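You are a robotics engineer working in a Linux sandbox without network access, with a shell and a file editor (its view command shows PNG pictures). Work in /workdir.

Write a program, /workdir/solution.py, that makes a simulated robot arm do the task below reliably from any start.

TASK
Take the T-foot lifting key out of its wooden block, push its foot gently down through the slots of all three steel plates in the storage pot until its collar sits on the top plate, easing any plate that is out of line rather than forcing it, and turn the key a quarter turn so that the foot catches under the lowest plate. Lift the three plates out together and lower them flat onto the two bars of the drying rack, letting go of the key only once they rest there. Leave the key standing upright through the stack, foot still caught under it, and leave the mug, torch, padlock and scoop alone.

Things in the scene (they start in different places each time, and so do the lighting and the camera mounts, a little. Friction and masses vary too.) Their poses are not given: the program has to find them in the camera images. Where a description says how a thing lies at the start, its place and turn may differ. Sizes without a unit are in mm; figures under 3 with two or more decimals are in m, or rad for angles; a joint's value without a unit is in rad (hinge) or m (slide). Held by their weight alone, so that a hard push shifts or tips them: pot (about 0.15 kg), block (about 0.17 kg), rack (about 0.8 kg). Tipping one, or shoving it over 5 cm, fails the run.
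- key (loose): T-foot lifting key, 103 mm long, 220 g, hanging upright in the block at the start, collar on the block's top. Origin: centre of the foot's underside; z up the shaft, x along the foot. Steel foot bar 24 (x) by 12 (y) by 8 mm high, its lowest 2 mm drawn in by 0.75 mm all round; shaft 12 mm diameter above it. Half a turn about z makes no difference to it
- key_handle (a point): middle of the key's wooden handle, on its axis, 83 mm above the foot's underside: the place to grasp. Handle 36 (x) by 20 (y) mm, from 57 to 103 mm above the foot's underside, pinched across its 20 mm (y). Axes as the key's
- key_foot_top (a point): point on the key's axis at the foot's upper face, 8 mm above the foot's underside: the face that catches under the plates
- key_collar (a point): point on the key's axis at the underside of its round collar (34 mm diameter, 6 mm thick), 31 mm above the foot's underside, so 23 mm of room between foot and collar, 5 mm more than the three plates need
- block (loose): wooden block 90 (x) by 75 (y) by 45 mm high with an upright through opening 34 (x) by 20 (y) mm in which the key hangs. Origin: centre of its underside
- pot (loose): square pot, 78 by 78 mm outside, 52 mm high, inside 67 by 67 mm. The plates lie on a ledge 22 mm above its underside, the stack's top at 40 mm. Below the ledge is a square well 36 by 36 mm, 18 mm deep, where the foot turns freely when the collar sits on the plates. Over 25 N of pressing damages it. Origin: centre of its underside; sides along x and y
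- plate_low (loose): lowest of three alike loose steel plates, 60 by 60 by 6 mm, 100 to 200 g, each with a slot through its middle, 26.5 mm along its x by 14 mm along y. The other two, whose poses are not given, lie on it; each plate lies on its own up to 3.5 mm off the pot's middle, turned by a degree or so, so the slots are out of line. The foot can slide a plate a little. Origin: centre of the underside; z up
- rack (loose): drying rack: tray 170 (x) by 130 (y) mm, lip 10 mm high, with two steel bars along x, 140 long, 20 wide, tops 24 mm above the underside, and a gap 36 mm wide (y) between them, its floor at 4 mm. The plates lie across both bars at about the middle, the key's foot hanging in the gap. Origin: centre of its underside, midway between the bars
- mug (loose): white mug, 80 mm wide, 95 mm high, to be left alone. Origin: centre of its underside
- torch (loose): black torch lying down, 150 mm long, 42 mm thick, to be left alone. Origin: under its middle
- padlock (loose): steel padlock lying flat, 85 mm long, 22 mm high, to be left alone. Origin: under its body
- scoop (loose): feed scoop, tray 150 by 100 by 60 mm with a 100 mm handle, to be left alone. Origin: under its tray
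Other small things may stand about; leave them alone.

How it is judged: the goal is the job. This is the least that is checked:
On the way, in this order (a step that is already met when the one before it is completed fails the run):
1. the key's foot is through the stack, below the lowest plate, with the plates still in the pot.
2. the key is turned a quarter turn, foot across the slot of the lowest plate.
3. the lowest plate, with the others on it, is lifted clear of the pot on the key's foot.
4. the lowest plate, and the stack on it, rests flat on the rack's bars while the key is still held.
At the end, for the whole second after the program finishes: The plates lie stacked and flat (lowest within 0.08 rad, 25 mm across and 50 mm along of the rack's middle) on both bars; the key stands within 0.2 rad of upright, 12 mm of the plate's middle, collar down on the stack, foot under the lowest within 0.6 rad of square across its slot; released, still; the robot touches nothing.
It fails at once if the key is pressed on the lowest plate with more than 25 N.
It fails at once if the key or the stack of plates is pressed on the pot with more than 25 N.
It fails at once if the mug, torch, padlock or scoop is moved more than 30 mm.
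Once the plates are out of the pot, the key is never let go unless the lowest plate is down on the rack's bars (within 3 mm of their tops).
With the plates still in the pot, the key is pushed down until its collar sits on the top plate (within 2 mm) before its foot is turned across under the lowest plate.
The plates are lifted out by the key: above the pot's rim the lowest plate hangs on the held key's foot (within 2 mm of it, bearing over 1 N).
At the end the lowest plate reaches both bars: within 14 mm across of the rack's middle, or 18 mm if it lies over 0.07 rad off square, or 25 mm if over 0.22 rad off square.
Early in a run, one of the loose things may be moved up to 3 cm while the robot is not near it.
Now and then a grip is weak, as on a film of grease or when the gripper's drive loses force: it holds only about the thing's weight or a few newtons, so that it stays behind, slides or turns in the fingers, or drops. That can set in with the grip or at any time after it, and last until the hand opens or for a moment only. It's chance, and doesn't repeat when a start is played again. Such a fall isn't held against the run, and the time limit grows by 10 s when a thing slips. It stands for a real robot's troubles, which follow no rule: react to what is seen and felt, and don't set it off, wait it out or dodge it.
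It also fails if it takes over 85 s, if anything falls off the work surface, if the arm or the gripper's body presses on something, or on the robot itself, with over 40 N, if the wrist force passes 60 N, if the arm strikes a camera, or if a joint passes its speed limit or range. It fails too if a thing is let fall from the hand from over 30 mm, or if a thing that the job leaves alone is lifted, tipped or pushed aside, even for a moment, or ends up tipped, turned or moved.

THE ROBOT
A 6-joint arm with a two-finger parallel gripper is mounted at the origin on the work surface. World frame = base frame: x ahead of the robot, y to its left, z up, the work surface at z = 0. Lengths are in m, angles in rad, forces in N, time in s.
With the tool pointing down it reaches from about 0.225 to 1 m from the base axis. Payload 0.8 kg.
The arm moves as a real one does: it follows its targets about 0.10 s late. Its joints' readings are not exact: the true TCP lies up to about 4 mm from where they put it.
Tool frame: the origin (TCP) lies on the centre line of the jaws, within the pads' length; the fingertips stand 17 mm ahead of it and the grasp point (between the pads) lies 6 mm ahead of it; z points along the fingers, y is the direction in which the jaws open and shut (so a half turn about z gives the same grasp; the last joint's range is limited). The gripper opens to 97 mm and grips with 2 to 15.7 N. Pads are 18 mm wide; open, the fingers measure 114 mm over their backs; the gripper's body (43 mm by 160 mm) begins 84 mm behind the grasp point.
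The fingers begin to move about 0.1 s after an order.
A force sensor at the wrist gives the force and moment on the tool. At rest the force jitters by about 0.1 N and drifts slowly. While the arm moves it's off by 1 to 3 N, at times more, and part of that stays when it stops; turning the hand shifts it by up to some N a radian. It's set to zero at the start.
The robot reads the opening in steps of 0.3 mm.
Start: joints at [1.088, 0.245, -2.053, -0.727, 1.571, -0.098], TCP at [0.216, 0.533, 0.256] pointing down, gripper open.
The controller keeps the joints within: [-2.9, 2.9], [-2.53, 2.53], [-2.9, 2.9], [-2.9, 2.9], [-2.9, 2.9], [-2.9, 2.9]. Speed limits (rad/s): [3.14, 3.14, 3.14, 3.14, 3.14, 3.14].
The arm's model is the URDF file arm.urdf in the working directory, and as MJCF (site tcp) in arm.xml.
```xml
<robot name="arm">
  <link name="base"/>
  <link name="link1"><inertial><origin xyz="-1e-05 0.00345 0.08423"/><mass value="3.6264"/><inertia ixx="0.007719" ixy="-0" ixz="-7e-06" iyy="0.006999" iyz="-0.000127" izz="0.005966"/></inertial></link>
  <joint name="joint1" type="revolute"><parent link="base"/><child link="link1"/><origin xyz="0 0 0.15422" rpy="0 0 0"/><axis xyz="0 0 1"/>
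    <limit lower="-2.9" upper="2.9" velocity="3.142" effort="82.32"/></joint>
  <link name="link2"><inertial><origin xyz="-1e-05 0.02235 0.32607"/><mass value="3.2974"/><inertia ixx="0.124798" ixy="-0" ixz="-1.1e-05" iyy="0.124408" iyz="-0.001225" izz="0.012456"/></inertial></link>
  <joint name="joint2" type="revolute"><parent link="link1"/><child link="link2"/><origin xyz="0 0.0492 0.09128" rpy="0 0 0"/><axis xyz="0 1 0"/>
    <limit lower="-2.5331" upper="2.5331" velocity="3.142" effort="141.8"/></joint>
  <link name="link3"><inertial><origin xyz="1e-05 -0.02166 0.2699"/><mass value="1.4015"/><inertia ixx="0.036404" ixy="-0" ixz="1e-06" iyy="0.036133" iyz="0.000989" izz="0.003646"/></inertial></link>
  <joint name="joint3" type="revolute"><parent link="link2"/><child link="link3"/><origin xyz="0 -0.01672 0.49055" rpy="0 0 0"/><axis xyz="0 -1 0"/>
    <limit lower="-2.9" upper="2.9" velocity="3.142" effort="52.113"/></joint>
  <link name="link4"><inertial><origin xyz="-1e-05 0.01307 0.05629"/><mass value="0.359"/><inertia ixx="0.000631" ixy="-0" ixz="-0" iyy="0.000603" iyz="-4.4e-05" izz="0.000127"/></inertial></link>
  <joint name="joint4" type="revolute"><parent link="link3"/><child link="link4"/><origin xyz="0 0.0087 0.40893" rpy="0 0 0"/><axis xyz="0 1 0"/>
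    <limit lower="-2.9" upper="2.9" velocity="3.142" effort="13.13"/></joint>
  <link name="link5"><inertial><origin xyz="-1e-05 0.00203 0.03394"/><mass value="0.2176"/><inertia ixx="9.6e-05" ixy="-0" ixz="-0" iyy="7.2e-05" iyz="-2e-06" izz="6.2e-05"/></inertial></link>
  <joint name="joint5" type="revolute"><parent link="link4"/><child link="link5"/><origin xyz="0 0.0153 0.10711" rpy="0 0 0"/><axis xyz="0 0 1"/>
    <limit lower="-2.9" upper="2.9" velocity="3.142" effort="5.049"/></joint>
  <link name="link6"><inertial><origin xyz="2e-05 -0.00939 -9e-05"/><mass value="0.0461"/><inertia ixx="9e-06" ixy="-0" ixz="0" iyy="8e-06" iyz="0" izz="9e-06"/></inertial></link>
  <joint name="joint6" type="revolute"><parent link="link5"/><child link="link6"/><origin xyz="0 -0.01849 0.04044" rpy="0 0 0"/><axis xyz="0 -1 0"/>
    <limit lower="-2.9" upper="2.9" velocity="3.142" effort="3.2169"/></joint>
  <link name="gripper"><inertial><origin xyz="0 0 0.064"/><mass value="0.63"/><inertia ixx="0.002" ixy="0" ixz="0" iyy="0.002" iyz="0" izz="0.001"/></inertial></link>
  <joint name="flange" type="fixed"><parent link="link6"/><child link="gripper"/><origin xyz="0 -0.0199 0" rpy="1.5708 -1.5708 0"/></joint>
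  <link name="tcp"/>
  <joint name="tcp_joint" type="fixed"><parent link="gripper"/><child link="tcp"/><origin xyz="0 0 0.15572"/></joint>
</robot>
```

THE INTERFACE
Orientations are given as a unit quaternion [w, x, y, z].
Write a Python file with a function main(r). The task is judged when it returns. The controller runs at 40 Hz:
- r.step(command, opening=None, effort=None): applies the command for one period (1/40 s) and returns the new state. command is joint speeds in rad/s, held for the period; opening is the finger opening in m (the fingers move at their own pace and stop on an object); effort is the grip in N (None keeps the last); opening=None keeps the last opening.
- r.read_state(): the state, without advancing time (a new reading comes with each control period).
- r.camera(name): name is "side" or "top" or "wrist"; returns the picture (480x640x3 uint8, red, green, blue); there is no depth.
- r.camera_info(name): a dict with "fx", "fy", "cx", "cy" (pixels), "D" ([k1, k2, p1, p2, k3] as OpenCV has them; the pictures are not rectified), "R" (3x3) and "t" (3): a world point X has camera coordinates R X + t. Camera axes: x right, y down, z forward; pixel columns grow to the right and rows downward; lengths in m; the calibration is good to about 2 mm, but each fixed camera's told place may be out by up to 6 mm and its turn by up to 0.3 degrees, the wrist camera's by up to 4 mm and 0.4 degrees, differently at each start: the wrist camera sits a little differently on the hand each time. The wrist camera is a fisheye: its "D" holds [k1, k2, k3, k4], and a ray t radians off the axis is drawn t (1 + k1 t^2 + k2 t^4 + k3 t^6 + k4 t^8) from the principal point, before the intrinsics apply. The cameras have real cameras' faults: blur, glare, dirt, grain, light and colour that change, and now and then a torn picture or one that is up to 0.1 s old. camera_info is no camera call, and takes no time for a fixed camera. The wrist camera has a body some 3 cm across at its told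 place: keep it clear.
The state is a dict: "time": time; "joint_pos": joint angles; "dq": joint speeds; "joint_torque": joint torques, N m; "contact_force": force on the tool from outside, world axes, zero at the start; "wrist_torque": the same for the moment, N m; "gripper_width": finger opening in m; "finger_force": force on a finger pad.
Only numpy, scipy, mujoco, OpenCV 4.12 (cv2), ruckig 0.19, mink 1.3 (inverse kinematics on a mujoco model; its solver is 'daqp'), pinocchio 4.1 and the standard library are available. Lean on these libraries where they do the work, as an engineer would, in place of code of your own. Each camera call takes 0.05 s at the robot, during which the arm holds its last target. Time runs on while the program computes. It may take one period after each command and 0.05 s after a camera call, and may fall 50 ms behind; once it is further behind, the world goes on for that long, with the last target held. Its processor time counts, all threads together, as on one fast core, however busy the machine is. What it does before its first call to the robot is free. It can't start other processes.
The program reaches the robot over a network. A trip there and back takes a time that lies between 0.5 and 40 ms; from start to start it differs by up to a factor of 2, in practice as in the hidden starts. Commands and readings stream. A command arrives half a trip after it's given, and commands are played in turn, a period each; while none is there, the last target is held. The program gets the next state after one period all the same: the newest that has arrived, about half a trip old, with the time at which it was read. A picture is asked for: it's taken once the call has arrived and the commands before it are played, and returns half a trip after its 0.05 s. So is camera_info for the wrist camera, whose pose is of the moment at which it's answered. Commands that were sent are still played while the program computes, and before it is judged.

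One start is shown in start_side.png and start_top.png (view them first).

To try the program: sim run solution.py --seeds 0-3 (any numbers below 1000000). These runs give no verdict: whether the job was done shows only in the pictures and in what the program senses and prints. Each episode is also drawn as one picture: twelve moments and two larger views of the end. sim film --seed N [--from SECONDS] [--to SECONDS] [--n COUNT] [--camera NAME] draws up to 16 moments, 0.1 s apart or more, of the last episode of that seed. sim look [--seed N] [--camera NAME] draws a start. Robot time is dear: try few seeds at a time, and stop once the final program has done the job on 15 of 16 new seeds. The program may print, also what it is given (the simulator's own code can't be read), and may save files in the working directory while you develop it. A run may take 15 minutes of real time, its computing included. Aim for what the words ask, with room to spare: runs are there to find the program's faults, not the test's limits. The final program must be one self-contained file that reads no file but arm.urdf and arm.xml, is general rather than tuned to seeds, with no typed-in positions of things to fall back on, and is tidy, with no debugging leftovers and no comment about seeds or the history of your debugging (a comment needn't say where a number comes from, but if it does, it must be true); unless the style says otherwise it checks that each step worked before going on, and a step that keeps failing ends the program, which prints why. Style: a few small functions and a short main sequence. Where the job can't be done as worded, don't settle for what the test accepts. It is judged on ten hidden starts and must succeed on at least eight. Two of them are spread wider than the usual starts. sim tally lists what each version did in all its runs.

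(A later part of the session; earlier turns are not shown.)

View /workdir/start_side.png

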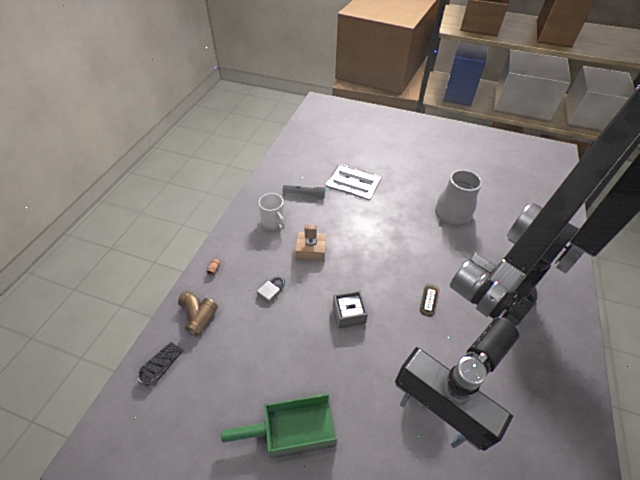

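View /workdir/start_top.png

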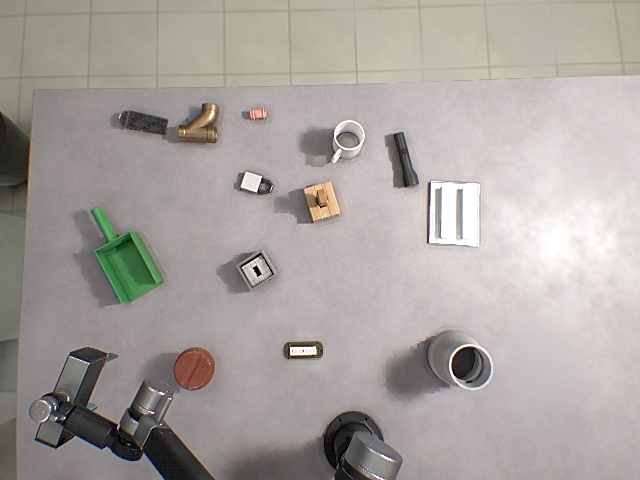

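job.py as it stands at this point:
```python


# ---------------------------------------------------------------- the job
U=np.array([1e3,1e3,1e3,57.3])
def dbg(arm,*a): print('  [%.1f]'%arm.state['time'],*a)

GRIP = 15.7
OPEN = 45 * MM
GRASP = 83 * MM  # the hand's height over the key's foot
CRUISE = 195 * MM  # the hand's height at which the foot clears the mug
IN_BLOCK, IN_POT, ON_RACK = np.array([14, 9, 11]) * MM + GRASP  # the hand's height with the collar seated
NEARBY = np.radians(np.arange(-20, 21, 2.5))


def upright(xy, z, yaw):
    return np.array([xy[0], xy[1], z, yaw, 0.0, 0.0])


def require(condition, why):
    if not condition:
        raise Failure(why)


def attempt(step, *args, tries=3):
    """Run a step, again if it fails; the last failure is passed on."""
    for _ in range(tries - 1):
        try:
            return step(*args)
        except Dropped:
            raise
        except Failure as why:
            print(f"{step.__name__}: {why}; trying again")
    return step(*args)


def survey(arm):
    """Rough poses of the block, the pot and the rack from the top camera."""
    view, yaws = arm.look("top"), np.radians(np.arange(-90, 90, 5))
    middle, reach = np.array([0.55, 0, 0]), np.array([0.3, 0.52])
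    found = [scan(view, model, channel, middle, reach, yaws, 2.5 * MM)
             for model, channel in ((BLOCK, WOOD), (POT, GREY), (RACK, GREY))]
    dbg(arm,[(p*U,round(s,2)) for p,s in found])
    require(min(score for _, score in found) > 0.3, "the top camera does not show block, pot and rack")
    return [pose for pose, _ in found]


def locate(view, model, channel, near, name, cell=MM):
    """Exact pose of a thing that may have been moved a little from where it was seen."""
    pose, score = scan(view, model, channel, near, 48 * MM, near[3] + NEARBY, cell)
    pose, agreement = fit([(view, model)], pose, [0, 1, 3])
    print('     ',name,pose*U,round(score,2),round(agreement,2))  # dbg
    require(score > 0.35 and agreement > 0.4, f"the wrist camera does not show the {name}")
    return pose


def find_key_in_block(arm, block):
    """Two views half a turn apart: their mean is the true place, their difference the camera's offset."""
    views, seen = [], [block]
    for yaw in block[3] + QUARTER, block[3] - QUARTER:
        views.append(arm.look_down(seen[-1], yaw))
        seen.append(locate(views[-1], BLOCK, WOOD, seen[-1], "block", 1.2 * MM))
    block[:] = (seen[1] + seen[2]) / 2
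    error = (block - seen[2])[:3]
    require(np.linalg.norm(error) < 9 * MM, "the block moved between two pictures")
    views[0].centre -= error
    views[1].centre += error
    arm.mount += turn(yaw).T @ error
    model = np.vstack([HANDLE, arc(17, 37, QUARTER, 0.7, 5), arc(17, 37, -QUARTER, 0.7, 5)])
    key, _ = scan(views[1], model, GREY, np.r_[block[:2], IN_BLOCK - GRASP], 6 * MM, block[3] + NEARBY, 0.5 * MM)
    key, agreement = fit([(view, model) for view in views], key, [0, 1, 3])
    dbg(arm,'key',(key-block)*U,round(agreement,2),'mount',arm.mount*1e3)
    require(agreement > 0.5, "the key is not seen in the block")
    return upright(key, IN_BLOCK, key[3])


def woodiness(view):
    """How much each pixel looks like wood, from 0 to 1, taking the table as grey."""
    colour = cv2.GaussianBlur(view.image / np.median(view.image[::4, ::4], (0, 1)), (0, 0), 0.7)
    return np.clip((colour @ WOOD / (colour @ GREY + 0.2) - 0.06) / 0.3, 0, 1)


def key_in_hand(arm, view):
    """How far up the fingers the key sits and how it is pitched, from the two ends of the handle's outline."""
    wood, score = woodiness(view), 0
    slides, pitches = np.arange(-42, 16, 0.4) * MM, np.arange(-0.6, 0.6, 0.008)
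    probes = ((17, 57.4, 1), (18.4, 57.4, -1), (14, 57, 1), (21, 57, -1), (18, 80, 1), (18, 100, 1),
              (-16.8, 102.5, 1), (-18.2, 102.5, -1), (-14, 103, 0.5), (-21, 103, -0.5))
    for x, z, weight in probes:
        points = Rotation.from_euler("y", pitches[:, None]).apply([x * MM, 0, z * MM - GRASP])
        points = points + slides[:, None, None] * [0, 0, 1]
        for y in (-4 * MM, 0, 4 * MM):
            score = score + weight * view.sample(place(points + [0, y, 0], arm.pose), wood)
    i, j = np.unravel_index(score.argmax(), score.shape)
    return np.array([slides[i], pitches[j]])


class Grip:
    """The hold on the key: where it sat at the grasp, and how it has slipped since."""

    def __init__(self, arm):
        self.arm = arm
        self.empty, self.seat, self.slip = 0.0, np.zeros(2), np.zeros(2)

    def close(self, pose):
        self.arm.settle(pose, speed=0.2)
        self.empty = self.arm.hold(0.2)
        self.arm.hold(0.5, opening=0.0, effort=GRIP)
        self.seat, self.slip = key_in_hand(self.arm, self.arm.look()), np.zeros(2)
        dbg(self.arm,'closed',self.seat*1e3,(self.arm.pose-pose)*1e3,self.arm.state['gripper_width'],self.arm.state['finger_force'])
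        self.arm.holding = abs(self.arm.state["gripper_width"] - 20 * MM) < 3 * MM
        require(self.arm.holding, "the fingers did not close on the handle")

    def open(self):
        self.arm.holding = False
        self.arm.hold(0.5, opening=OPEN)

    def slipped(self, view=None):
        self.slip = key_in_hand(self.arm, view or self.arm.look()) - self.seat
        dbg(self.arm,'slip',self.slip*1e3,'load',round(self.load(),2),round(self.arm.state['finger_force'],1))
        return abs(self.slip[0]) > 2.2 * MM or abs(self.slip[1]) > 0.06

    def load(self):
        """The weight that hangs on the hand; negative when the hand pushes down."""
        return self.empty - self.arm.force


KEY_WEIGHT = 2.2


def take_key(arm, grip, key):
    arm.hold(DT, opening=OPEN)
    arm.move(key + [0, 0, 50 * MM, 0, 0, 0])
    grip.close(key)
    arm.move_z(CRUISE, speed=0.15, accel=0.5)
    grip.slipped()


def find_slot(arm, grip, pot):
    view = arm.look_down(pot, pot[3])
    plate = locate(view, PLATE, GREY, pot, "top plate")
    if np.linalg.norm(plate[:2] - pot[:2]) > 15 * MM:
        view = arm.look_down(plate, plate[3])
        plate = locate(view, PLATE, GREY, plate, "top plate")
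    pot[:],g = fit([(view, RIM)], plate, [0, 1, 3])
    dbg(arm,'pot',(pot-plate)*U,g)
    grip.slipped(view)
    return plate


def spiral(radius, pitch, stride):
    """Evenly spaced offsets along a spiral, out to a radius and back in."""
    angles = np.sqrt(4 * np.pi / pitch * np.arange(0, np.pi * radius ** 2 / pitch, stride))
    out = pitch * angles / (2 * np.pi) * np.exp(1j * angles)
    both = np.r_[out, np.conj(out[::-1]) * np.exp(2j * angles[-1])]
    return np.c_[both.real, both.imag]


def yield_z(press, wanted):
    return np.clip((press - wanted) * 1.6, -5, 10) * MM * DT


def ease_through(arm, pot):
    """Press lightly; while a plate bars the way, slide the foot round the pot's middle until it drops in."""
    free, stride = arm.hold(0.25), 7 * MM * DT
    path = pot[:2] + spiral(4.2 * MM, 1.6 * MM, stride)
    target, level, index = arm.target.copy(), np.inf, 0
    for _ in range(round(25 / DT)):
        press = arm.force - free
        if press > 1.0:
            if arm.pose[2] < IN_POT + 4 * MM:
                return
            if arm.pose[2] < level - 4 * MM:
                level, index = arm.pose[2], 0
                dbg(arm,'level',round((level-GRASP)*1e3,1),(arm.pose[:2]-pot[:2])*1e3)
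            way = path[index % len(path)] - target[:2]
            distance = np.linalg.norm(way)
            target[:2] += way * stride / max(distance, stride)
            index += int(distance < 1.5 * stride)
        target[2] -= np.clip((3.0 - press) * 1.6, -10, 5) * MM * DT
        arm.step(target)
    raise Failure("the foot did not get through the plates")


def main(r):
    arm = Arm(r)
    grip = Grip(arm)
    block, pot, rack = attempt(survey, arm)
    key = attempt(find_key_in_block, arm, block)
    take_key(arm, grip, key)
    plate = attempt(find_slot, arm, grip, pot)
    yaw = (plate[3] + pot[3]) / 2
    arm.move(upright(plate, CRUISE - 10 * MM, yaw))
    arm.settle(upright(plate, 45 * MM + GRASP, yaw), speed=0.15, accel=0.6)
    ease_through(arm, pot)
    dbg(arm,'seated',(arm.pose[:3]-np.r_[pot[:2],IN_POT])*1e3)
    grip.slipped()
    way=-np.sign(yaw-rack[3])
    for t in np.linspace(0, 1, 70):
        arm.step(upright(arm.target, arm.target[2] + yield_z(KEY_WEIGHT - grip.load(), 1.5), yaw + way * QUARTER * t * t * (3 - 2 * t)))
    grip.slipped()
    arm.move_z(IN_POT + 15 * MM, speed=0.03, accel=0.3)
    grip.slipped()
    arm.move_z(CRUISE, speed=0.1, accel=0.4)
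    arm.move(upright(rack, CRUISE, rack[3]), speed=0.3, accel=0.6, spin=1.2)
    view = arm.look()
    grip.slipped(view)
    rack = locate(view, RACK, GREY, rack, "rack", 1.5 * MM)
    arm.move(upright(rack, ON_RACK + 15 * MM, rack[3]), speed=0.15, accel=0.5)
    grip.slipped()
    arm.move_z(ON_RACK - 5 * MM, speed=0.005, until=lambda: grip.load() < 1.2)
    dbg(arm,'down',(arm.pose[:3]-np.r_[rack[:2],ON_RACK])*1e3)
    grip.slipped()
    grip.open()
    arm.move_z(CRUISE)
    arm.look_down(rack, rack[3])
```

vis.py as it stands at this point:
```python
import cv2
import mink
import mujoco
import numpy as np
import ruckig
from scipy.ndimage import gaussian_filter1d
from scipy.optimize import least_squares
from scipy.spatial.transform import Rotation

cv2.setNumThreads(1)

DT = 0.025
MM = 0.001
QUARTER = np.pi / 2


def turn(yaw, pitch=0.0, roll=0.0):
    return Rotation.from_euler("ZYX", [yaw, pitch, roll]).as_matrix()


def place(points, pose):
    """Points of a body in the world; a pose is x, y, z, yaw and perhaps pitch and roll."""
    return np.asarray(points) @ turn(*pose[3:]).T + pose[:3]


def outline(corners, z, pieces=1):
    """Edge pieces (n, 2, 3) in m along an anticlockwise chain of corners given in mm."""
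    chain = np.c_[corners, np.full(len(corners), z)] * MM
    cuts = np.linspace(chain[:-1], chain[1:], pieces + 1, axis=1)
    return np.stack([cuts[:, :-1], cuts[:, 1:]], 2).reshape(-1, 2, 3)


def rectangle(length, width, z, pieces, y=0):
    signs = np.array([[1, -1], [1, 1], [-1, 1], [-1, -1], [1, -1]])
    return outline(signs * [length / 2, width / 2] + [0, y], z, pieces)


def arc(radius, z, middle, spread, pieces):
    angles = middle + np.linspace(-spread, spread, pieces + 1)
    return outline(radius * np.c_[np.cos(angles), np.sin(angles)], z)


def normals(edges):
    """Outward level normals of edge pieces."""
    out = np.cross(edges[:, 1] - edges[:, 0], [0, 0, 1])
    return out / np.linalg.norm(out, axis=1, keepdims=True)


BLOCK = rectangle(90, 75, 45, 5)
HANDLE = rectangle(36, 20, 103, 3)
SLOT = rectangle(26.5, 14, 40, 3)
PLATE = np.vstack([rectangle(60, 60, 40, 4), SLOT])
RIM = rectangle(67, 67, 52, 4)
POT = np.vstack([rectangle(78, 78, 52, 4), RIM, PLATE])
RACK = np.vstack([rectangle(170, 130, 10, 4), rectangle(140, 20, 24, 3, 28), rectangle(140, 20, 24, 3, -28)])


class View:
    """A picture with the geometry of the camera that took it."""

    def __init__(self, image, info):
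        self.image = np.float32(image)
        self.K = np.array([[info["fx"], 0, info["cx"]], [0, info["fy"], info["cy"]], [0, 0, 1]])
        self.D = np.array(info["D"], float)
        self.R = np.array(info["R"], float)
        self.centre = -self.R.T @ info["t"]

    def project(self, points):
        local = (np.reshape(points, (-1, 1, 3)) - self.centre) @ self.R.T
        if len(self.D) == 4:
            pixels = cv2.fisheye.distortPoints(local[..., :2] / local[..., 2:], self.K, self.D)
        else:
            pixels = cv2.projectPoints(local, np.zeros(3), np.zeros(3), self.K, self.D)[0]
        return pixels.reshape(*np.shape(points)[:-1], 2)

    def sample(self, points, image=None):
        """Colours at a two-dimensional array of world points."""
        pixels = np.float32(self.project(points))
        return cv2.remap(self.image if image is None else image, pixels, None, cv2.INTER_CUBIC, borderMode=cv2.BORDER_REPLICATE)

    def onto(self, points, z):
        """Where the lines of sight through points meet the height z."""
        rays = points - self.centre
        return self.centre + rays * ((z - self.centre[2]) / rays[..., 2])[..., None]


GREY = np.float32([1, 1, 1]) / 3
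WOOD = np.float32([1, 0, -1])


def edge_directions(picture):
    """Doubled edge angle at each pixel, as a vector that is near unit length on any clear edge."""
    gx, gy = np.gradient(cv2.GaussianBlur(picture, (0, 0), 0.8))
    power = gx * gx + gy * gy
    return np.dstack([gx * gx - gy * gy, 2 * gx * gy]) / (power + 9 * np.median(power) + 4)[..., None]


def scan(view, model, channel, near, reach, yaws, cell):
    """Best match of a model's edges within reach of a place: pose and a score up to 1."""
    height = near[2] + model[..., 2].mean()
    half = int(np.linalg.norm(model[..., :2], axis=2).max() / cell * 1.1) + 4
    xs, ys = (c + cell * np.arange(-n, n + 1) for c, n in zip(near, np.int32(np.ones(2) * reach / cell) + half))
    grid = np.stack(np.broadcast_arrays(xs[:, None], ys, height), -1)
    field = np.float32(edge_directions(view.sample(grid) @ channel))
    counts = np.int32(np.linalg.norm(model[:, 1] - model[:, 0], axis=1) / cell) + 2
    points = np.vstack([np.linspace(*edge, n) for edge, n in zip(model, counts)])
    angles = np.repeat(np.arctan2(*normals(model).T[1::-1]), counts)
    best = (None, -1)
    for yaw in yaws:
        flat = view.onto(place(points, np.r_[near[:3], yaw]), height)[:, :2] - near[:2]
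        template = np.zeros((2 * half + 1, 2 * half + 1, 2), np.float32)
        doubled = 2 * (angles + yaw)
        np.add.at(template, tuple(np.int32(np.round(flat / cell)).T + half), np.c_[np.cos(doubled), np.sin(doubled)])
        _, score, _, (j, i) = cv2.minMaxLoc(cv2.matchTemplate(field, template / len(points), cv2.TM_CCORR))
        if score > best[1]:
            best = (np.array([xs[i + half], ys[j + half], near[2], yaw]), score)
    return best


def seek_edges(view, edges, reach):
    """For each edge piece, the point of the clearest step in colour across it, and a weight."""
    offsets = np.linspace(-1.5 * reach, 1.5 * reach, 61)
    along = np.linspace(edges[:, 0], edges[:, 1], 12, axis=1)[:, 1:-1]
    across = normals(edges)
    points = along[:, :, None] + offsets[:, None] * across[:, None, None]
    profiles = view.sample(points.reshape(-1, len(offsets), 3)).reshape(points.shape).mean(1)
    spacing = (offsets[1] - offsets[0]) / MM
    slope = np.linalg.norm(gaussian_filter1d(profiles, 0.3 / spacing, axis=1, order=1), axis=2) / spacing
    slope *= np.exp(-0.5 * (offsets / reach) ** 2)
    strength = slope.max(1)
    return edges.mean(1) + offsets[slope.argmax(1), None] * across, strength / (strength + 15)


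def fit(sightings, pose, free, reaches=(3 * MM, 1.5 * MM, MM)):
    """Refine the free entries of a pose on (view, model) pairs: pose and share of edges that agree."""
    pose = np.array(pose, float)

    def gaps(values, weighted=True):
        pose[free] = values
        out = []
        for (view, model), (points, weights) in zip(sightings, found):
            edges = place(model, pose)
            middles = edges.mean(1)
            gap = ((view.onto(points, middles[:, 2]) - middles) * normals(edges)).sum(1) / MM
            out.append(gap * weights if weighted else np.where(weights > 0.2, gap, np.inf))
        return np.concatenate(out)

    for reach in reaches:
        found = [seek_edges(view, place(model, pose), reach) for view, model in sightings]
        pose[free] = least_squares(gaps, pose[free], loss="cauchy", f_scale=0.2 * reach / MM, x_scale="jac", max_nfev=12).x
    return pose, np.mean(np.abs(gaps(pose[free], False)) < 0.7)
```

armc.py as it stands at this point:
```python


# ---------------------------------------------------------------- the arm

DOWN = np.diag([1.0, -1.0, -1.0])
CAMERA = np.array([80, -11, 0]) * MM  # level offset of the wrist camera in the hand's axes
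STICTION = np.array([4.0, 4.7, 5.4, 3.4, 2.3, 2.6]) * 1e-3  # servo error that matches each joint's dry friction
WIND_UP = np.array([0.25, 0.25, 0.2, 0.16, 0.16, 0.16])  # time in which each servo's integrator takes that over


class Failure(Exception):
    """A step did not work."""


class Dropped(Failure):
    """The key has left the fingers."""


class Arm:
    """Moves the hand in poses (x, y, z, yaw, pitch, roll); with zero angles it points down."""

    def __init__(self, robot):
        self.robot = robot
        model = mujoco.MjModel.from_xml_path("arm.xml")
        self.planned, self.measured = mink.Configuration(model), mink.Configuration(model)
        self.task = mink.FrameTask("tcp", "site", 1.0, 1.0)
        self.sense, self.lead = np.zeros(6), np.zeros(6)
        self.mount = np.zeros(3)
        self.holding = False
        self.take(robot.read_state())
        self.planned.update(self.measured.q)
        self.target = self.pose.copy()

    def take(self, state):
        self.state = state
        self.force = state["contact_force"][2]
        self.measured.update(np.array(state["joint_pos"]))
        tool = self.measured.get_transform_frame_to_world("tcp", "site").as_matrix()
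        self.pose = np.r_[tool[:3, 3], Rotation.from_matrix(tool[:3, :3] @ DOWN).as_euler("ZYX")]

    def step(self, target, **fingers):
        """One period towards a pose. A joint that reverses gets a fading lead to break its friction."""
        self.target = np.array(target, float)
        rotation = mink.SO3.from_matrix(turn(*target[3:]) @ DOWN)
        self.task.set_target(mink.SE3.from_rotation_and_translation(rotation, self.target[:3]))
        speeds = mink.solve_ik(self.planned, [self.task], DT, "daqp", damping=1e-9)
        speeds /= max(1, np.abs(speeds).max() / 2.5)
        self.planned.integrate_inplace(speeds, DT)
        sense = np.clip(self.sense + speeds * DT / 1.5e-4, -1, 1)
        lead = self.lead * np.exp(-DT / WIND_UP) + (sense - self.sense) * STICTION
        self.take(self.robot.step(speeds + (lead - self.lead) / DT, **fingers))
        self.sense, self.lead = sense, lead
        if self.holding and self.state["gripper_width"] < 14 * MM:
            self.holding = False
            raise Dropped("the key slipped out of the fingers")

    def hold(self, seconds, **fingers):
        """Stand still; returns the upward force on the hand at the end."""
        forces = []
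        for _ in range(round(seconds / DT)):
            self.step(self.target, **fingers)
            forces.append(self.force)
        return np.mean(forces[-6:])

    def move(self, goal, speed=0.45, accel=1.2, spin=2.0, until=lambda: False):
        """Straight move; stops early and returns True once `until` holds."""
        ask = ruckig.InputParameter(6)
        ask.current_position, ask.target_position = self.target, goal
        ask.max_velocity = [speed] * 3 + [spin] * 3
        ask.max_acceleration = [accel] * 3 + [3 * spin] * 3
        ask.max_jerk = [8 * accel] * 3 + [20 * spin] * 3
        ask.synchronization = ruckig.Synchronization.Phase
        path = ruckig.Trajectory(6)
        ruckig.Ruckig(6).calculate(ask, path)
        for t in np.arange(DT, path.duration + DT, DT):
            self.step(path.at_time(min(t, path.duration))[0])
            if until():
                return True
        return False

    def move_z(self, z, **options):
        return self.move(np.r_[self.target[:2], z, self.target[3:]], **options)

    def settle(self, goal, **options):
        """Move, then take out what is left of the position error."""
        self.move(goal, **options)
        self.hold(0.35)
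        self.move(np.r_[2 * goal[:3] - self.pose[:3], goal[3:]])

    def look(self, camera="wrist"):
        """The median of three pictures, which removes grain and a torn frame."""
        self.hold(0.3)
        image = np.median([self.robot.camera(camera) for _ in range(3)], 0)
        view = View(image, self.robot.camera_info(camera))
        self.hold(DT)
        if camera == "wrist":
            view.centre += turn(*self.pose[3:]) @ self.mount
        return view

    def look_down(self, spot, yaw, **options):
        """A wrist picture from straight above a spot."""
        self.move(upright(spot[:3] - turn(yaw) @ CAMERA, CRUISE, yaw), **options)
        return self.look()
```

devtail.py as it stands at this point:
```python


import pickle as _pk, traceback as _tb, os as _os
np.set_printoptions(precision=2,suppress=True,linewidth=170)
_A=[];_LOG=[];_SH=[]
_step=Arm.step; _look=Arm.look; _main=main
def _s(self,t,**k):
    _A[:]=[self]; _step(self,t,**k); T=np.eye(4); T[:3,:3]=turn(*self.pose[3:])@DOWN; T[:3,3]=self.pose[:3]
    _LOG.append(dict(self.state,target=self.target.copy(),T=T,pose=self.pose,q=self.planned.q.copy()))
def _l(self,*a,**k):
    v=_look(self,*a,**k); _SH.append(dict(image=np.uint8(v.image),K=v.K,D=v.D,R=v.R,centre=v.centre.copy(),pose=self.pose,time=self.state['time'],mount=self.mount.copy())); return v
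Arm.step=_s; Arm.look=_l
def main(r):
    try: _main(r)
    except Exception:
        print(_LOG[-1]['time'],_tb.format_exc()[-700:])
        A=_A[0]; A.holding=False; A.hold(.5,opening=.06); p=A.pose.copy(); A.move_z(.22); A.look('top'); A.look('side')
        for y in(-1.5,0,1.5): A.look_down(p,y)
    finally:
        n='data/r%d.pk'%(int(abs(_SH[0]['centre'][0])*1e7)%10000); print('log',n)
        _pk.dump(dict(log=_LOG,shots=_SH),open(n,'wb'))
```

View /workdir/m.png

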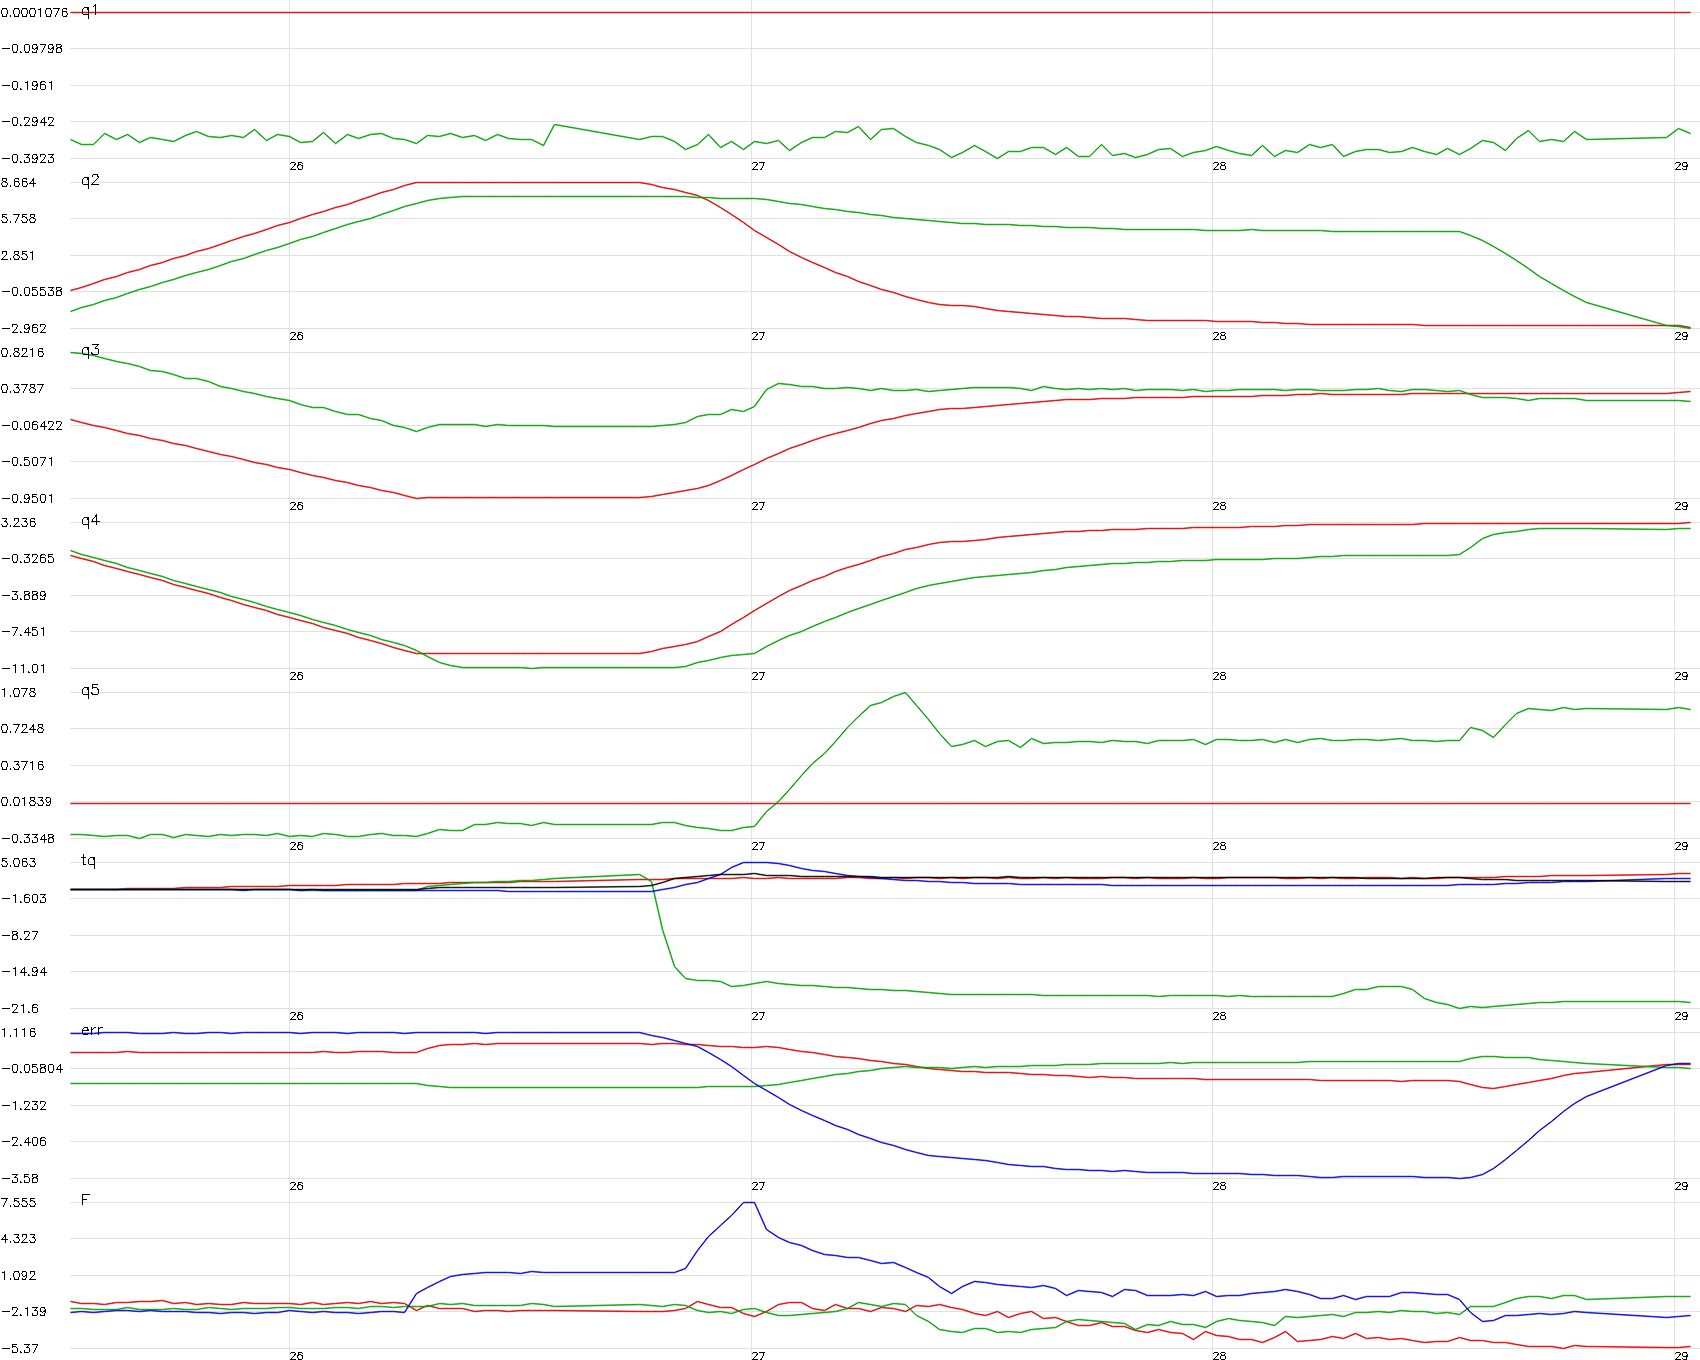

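```bash
cd /workdir; cat > job.py <<'E'


class Grip:
    """The hold on the key: how the hand sits on it, and what has slipped since the grasp."""

    def __init__(self, arm):
        self.arm = arm
        self.empty = 0.0
        self.seat = None
        self.offset = np.zeros(6)

    def close(self, pose):
        self.arm.settle(pose, speed=0.2)
        self.empty = self.arm.hold(0.2)
        self.arm.hold(0.3, opening=0.0, effort=GRIP)
        self.seat, self.offset = key_in_hand(self.arm.look(), self.arm.pose), np.zeros(6)
        self.arm.holding = abs(self.arm.state["gripper_width"] - 20 * MM) < 3 * MM
        require(self.arm.holding, "the fingers did not close on the handle")

    def open(self):
        self.arm.holding = False
        self.arm.hold(0.5, opening=OPEN)

    def slipped(self, view=None):
        """Look at the key between the fingers, and allow for a slip from now on."""
        slide, pitch = key_in_hand(view or self.arm.look(), self.arm.pose) - self.seat
        moved = abs(slide) > 2.2 * MM or abs(pitch) > 0.06
        self.offset = -np.array([0, 0, slide, 0, pitch, 0]) * moved
        return moved

    def firm(self, view=None):
        return not self.slipped(view) and self.arm.state["finger_force"] > 0.75 * GRIP

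    def load(self):
        """The weight that hangs on the hand; negative when the hand pushes down."""
        return self.empty - self.arm.force

    def height(self):
        """The height of the key's handle."""
        return self.arm.pose[2] - self.offset[2]

    def pose(self, spot, z, yaw):
        """The hand pose that holds the key upright over a spot with its handle at height z."""
        return upright(spot, z, yaw) + np.r_[turn(yaw) @ self.offset[:3], self.offset[3:]]


# ---------------------------------------------------------------- finding things


def survey(arm):
    """Rough poses of block, pot and rack from the top camera, helped by the wrist's if that is unclear."""
    middle, reach, yaws = np.array([0.55, 0, 0]), np.array([0.3, 0.52]), np.radians(np.arange(-90, 90, 5))

    def search(view):
        return [scan(view, model, channel, middle, reach, yaws, 2.5 * MM)
                for model, channel in ((BLOCK, WOOD), (POT, GREY), (RACK, GREY))]

    found = search(arm.look("top"))
    if min(score for _, score in found) < 0.5:
        arm.move(upright(middle, 0.45, 0))
        found = [max(pair, key=lambda match: match[1]) for pair in zip(found, search(arm.look()))]
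    require(min(score for _, score in found) > 0.35, "block, pot and rack are not all to be seen")
    return [pose for pose, _ in found]


def locate(view, name, near):
    """Exact pose of a thing that may have been moved a little from where it was seen."""
    model, channel, cell = {"block": (BLOCK, WOOD, 1.3), "top plate": (PLATE, GREY, 1), "rack": (RACK, GREY, 1.6)}[name]
    pose, score = scan(view, model, channel, near, 52 * MM, near[3] + np.r_[NEARBY, NEARBY + QUARTER], cell * MM)
    pose, agreement = fit([view], model, pose)
    require(score > 0.35 and agreement > 0.45, f"the wrist camera does not show the {name}")
    return np.r_[pose[:3], outward(pose, pose[3])]


def calibrate(arm, block):
    """See the block from two sides: the mean is its true place, the rest the wrist camera's offset."""
    views, seen = [], [block]
    for yaw in bearing(block) + QUARTER, bearing(block) - QUARTER:
        views.append(arm.look_down(seen[-1], yaw))
        seen.append(locate(views[-1], "block", seen[-1]))
    error = (seen[1] - seen[2])[:3] / 2
    block[:] = seen[2] + np.r_[error, 0]
    require(np.linalg.norm(error) < 7.5 * MM, "the block moved between two pictures")
    views[0].centre -= error
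    views[1].centre += error
    arm.mount += turn(yaw).T @ error
    return views


def find_key(views, block):
    """The grasp on the key as it hangs in the block."""
    key, _ = scan(views[-1], KEY, GREY, np.r_[block[:2], IN_BLOCK - GRASP], 7 * MM, block[3] + NEARBY, 0.5 * MM)
    key, agreement = fit(views, KEY, key)
    require(agreement > 0.55, "the key is not seen in the block")
    return upright(key, IN_BLOCK, key[3])


def find_slot(arm, grip, pot):
    """Pose of the top plate's slot; brings the pot's pose up to date as well."""
    for _ in range(2):
        view = arm.look_down(pot, outward(pot, pot[3]))
        slot = locate(view, "top plate", pot)
        from_above = np.linalg.norm(slot[:2] - pot[:2]) < 18 * MM
        pot[:], _ = fit([view], RIM, scan(view, RIM, GREY, slot, 5 * MM, [slot[3]], 0.5 * MM)[0])
        if from_above:
            break
    require(grip.firm(view), "the grip gave way on the way to the pot")
    return np.r_[slot[:3], (slot[3] + pot[3]) / 2]


# ---------------------------------------------------------------- the steps


def spiral(radius, pitch, stride):
    """Evenly spaced offsets along a spiral, out to a radius and back in."""
    angles = np.sqrt(4 * np.pi / pitch * np.arange(0, np.pi * radius ** 2 / pitch, stride))
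    out = pitch * angles / (2 * np.pi) * np.exp(1j * angles)
    both = np.r_[out, np.conj(out[::-1]) * np.exp(2j * angles[-1])]
    return np.c_[both.real, both.imag]


def ease_in(arm, grip, middle, seat, scale=1.0):
    """Lower the key with 3 N until its collar sits. Where the foot is held up, slide it round the middle."""
    free, stride = arm.hold(0.25), scale * 7 * MM * DT
    path = middle[:2] + spiral(scale * 4.2 * MM, scale * 1.6 * MM, stride)
    target, level, index, searched = arm.target.copy(), np.inf, 0, 0
    while True:
        press = arm.force - free
        require(index < len(path) and searched * DT < 18, "the foot finds no way through")
        require(grip.height() > seat - 6 * MM, "the collar met nothing")
        if press > 1.0:
            if grip.height() < seat + 5 * MM:
                break
            if grip.height() < level - 4 * MM:
                level, index = grip.height(), 0
            way = path[index] - target[:2]
            target[:2] += way * stride / max(np.linalg.norm(way), stride)
            index += int(np.linalg.norm(way) < 1.5 * stride)
            searched += 1
            if searched % 120 == 0:
                require(not grip.slipped(), "the key slips in the fingers")
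        target[2] -= np.clip((3.0 - press) * 1.7, -10, 5) * (scale if press < 1.0 else 1) * MM * DT
        arm.step(target)


def take_key(arm, grip, block, views):
    grasp = find_key(views, block)
    arm.hold(DT, opening=OPEN)
    arm.move(grasp + [0, 0, 55 * MM, 0, 0, 0])
    grip.close(grasp)
    arm.move_z(IN_BLOCK + 12 * MM, speed=0.05, accel=0.4)
    require(grip.firm() and grip.load() > KEY_WEIGHT / 2, "the key did not come up with the hand")
    arm.move_z(CRUISE, speed=0.2, accel=0.7)


def put_key_back(arm, grip, block):
    """Hang the key in the block again, for a fresh grip."""
    if np.linalg.norm(arm.pose[:2] - block[:2]) > 15 * MM or grip.height() > IN_BLOCK + 20 * MM:
        arm.move_z(CRUISE, speed=0.1, accel=0.3)
        block[:] = locate(arm.look_down(block, block[3]), "block", block)
        grip.slipped()
        arm.move(grip.pose(block, CRUISE, block[3]))
        arm.move(grip.pose(block, IN_BLOCK + 38 * MM, block[3]), speed=0.15, accel=0.5)
    ease_in(arm, grip, arm.target, IN_BLOCK, scale=2.2)


def thread_key(arm, grip, block, pot, views):
    """Bring the key from the block down through the three plates, until its collar sits on them."""
    if not views:
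        if arm.holding:
            put_key_back(arm, grip, block)
        let_go(arm, grip)
        views.append(arm.look_down(block, block[3]))
        block[:] = locate(views[0], "block", block)
    take_key(arm, grip, block, [views.pop() for _ in range(len(views))])
    slot = find_slot(arm, grip, pot)
    arm.move(upright(slot, CRUISE - 10 * MM, slot[3]))
    arm.settle(upright(slot, IN_POT + 36 * MM, slot[3]), speed=0.15, accel=0.6)
    ease_in(arm, grip, pot, IN_POT)
    require(not grip.slipped() or grip.height() < IN_POT + 4 * MM, "the key slid up between the fingers")
    report(arm, "the collar sits on the plates")


def lift_plates(arm, grip, seated):
    """Lift a little, still inside the pot, to see that the grip holds and the foot has caught."""
    if arm.pose[2] > IN_POT + 8 * MM or not grip.firm():
        arm.move_z(IN_POT, speed=0.01, until=lambda: grip.load() < 0)
        grip.open()
        grip.close(seated)
    arm.move_z(IN_POT + 14 * MM, speed=0.03, accel=0.3)
    require(grip.firm(), "the key slipped under the weight of the plates")
    require(grip.load() > KEY_WEIGHT + STACK_WEIGHT, "the plates did not come up with the key")
    report(arm, f"key and plates hang on the hand with {grip.load():.1f} N")


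def lock_key(arm, grip):
    """A quarter turn, to the side where the wrist has room, and a first lift."""
    yaw = arm.target[3] + np.copysign(QUARTER, bearing(arm.target) - arm.target[3])
    arm.move(upright(arm.target, arm.target[2], yaw), spin=1.3)
    arm.hold(0.2)
    require(abs(arm.pose[3] - yaw) < 0.05, "the key did not turn")
    attempt(lift_plates, arm, grip, upright(arm.pose, IN_POT, yaw))


def rack_plates(arm, grip, rack):
    """Carry the stack to the rack and lower it until it lies on the bars and the collar on it."""
    arm.move_z(CRUISE, speed=0.12, accel=0.4)
    yaw = outward(rack, rack[3])
    arm.move(upright(rack[:3] - turn(yaw) @ CAMERA / 2, CRUISE, yaw), speed=0.35, accel=0.7, spin=1.3)
    view = arm.look()
    rack[:] = locate(view, "rack", rack)
    grip.slipped(view)
    require(grip.load() > KEY_WEIGHT + STACK_WEIGHT, "the plates are no longer on the key")
    arm.move(grip.pose(rack, CRUISE - 10 * MM, rack[3]), accel=0.7)
    arm.move(grip.pose(rack, ON_RACK + 14 * MM, rack[3]), speed=0.15, accel=0.5)
    arm.move_z(arm.target[2] - 21 * MM, speed=0.006, until=lambda: grip.load() < KEY_WEIGHT / 2)
    grip.slipped()
    require(grip.load() < KEY_WEIGHT + 0.7 and abs(grip.height() - ON_RACK) < 5 * MM, "the plates do not rest on the bars")
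    report(arm, "the plates rest on the bars")


def let_go(arm, grip):
    grip.open()
    arm.move_z(max(CRUISE, arm.target[2]), speed=0.25)


def check_result(arm, rack):
    view = arm.look_down(rack, rack[3])
    rack = locate(view, "rack", rack)
    key, score = scan(view, HANDLE, WOOD, np.r_[rack[:2], ON_RACK - GRASP], 25 * MM, rack[3] + NEARBY, 0.7 * MM)
    along, across, _ = turn(rack[3]).T @ (key - rack)[:3] / MM
    require(score > 0.5 and abs(across) < 10, "the key does not stand in the middle of the rack")
    report(arm, f"done: the key stands {along:.1f} mm along and {across:.1f} mm across from the rack's middle")


def main(r):
    arm = Arm(r)
    grip = Grip(arm)
    try:
        block, pot, rack = attempt(survey, arm)
        views = attempt(calibrate, arm, block)
        attempt(thread_key, arm, grip, block, pot, views)
        lock_key(arm, grip)
        attempt(rack_plates, arm, grip, rack)
        let_go(arm, grip)
        attempt(check_result, arm, rack)
    except Failure as why:
        report(arm, f"giving up: {why}")
E
cat > assemble.py <<'E'
v=open('vis.py').read(); a=open('armc.py').read(); j=open('job.py').read()
v='"""Thread the T-foot key through three plates in a pot, lift them out on it and lay them on the rack."""\n\n'+v
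v=v.replace('''QUARTER = np.pi / 2
''','''QUARTER = np.pi / 2
NEARBY = np.radians(np.arange(-20, 21, 2.5))

GRIP = 15.7
OPEN = 48 * MM
KEY_WEIGHT = 2.2
STACK_WEIGHT = 2.2  # three of the lightest plates, less the force sensor's error
GRASP = 83 * MM  # height of the handle over the key's foot
CRUISE = 195 * MM  # height of the handle at which the foot clears the mug
IN_BLOCK, IN_POT, ON_RACK = np.array([14, 9, 11]) * MM + GRASP  # height of the handle with the collar seated


class Failure(Exception):
    """A step did not work."""


class Dropped(Failure):
    """The key has left the fingers."""


def require(condition, why):
    if not condition:
        raise Failure(why)


def report(arm, text):
    print(f"{arm.state['time']:5.1f} s  {text}")


def attempt(step, arm, *args):
    """Give a step three tries; the last failure is passed on."""
    for _ in range(2):
        try:
            return step(arm, *args)
        except Dropped:
            raise
        except Failure as why:
            report(arm, f"{why}; trying again")
    return step(arm, *args)


# ---------------------------------------------------------------- geometry
''')
v=v.replace('''def outline(''','''def upright(spot, z, yaw):
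    return np.array([spot[0], spot[1], z, yaw, 0.0, 0.0])


def bearing(spot):
    return np.arctan2(spot[1], spot[0])


def outward(spot, yaw):
    """Of a yaw and its opposite, the one that points away from the robot."""
    return bearing(spot) + (yaw - bearing(spot) + QUARTER) % np.pi - QUARTER


def outline(''')
v=v.replace('''SLOT = rectangle(26.5, 14, 40, 3)
PLATE = np.vstack([rectangle(60, 60, 40, 4), SLOT])''','''KEY = np.vstack([HANDLE, arc(17, 37, QUARTER, 0.7, 5), arc(17, 37, -QUARTER, 0.7, 5)])
PLATE = np.vstack([rectangle(60, 60, 40, 4), rectangle(26.5, 14, 40, 3)])''')
v=v.replace('''GREY = np.float32([1, 1, 1]) / 3
WOOD = np.float32([1, 0, -1])


''','').replace('class View:','''# ---------------------------------------------------------------- vision

GREY = np.float32([1, 1, 1]) / 3
WOOD = np.float32([1, 0, -1])


class View:''')
v=v[:v.index('def fit(')]+'''def fit(views, model, start):
    """Refine x, y and yaw of a pose on the model's edges: the pose, and the share of edges that agree."""
    pose, free = np.array(start, float), [0, 1, 3]

    def gaps(values):
        pose[free] = values
        edges = place(model, pose)
        middles = edges.mean(1)
        seen = np.array([view.onto(spots, middles[:, 2]) for view, spots in zip(views, points)])
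        return ((seen - middles) * normals(edges)).sum(2) / MM

    for reach in (3, 1.5, 1):
        points, weights = map(np.array, zip(*(seek_edges(view, place(model, pose), reach * MM) for view in views)))
        pose[free] = least_squares(lambda values: np.ravel(gaps(values) * weights), pose[free],
                                   loss="cauchy", f_scale=0.2 * reach, x_scale="jac", max_nfev=12).x
    return pose, np.mean((np.abs(gaps(pose[free])) < 0.7) & (weights > 0.2))


def woodiness(view):
    """How much each pixel looks like wood, from 0 to 1, taking the table as grey."""
    colour = cv2.GaussianBlur(view.image / np.median(view.image[::4, ::4], (0, 1)), (0, 0), 0.7)
    return np.clip((colour @ WOOD / (colour @ GREY + 0.2) - 0.06) / 0.3, 0, 1)


def key_in_hand(view, hand):
    """How far up the fingers the key sits and how it is pitched, from the two ends of the handle's outline."""
    wood, score = woodiness(view), 0
    slides, pitches = np.arange(-42, 28, 0.4) * MM, np.arange(-0.6, 0.6, 0.01)
    probes = ((17, 57.4, 1), (18.4, 57.4, -1), (14, 57, 1), (21, 57, -1), (18, 80, 1), (18, 100, 1),
              (-16.8, 102.5, 1), (-18.2, 102.5, -1), (-14, 103, 0.5), (-21, 103, -0.5))  # x, z, weight of wood there
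    for x, z, weight in probes:
        points = Rotation.from_euler("y", pitches[:, None]).apply([x * MM, 0, z * MM - GRASP])
        points = points + slides[:, None, None] * [0, 0, 1]
        for y in (-4 * MM, 0, 4 * MM):
            score = score + weight * view.sample(place(points + [0, y, 0], hand), wood)
    i, j = np.unravel_index(score.argmax(), score.shape)
    return np.array([slides[i], pitches[j]])
'''
a=a[:a.index('class Failure')]+a[a.index('class Arm'):]
a=a.replace('spot, yaw, **options):','spot, yaw):').replace('CRUISE, yaw), **options)','CRUISE, yaw))')
open('solution.py','w').write(v+a+j)
E
python3 assemble.py
cat > devtail.py <<'E'


import pickle as _pk, traceback as _tb, os as _os
np.set_printoptions(precision=2,suppress=True,linewidth=170)
_A=[];_LOG=[];_SH=[];_F={}
_step=Arm.step; _look=Arm.look; _main=main
def _id(): return int(abs(_SH[0]['centre'][0])*1e7)%10000
def _s(self,t,**k):
    _A[:]=[self]
    if _SH and _FAULT and 'done' not in _F:
        fn,dl,dur=_FAULT[_id()%len(_FAULT)]
        if fn in _F and self.state['time']>_F[fn]+dl:
            _F.setdefault('t0',self.state['time']); k=dict(opening=.024)
            if self.state['time']>_F['t0']+dur: k=dict(opening=0.); _F['done']=1; print('   injected',fn,dl,dur,self.pose*1e3)
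    try: _step(self,t,**k)
    finally:
        T=np.eye(4); T[:3,:3]=turn(*self.pose[3:])@DOWN; T[:3,3]=self.pose[:3]
        _LOG.append(dict(self.state,target=self.target.copy(),T=T,pose=self.pose,q=self.planned.q.copy()))
def _l(self,*a,**k):
    v=_look(self,*a,**k); _SH.append(dict(image=np.uint8(v.image),K=v.K,D=v.D,R=v.R,centre=v.centre.copy(),pose=self.pose,time=self.state['time'],mount=self.mount.copy())); return v
Arm.step=_s; Arm.look=_l
def _wrap(n,show=None):
    f=globals()[n]
    def g(*a,**k):
        _F.setdefault(n,_LOG[-1]['time']); o=f(*a,**k)
        if show: print('       [%.1f]'%_LOG[-1]['time'],n,*show(o))
        return o
    globals()[n]=g
for _n in('find_slot','rack_plates','ease_in','lift_plates'): _wrap(_n)
if _VERB:
    for _n in('scan','fit'): _wrap(_n,lambda o:(o[0]*[1e3,1e3,1e3,57.3],round(o[1],2)))
    _wrap('key_in_hand',lambda o:(o*1e3,))
def main(r):
    try:
        _main(r)
        if _AFTER:
            A=_A[0]; A.holding=False; A.hold(.5,opening=.09); p=A.pose.copy(); A.move_z(CRUISE); A.look_down(p,0)
            for y in(-1.57,0,1.57): A.move(upright(p,CRUISE,y)); A.look()
            A.look('side')
    except Exception: print(_tb.format_exc()[-900:])
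    finally:
        n='data/r%d.pk'%_id(); print('log',n)
        _pk.dump(dict(log=_LOG,shots=_SH),open(n,'wb'))
E
cat > dev.sh <<'E'
# usage: dev.sh seeds faults verbose after
(cat solution.py; echo "_FAULT=$2; _VERB=$3; _AFTER=$4"; cat devtail.py) > e.py; sim run e.py --seeds $1
E
sh dev.sh 7-10 "[('rack_plates',2.0,.3),('rack_plates',.5,.3),('rack_plates',3.3,.3),('rack_plates',1.9,.3),('find_slot',.45,.3)]" 0 1
```

```text
seed 7: ran (21.72 s, 1.37 s of it while the program computed)
  peaks (forces smoothed over 0.04 s; joint_speed as a share of its limit): {'wrist_N': 2.89, 'joint_speed': 0.7}
  printed:
       injected find_slot 0.45 0.3 [ 524.29 -211.27  198.84   62.31   -7.15   -4.51]
     13.0 s  giving up: the key slipped out of the fingers
    log data/r6159.pk
seed 8: ran (28.29 s, 1.34 s of it while the program computed)
  peaks (forces smoothed over 0.04 s; joint_speed as a share of its limit): {'wrist_N': 1.89, 'joint_speed': 0.7}
  printed:
     11.4 s  the key did not come up with the hand; trying again
     18.0 s  the key did not come up with the hand; trying again
     18.9 s  giving up: the collar met nothing
    log data/r7725.pk
seed 9: ran (38.97 s, 1.47 s of it while the program computed)
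  peaks (forces smoothed over 0.04 s; joint_speed as a share of its limit): {'wrist_N': 9.43, 'joint_speed': 0.69}
  printed:
     25.1 s  the collar sits on the plates
     28.7 s  key and plates hang on the hand with 6.1 N
       injected rack_plates 0.5 0.3 [  502.82  -220.52   175.01 -1140.41    -9.49     6.54]
     29.7 s  giving up: the key slipped out of the fingers
    log data/r1856.pk
seed 10: ran (21.68 s, 1.21 s of it while the program computed)
  peaks (forces smoothed over 0.04 s; joint_speed as a share of its limit): {'wrist_N': 2.81, 'joint_speed': 0.69}
  printed:
       injected find_slot 0.45 0.3 [ 477.29 -140.59  197.5   101.31   -5.01   -2.78]
     13.0 s  giving up: the key slipped out of the fingers
    log data/r6264.pk
seed 7 drawn, picture: /workdir/pics/film_24_7.png
seed 8 drawn, picture: /workdir/pics/film_24_8.png
seed 9 drawn, picture: /workdir/pics/film_24_9.png
seed 10 drawn, picture: /workdir/pics/film_24_10.png
4 run
```

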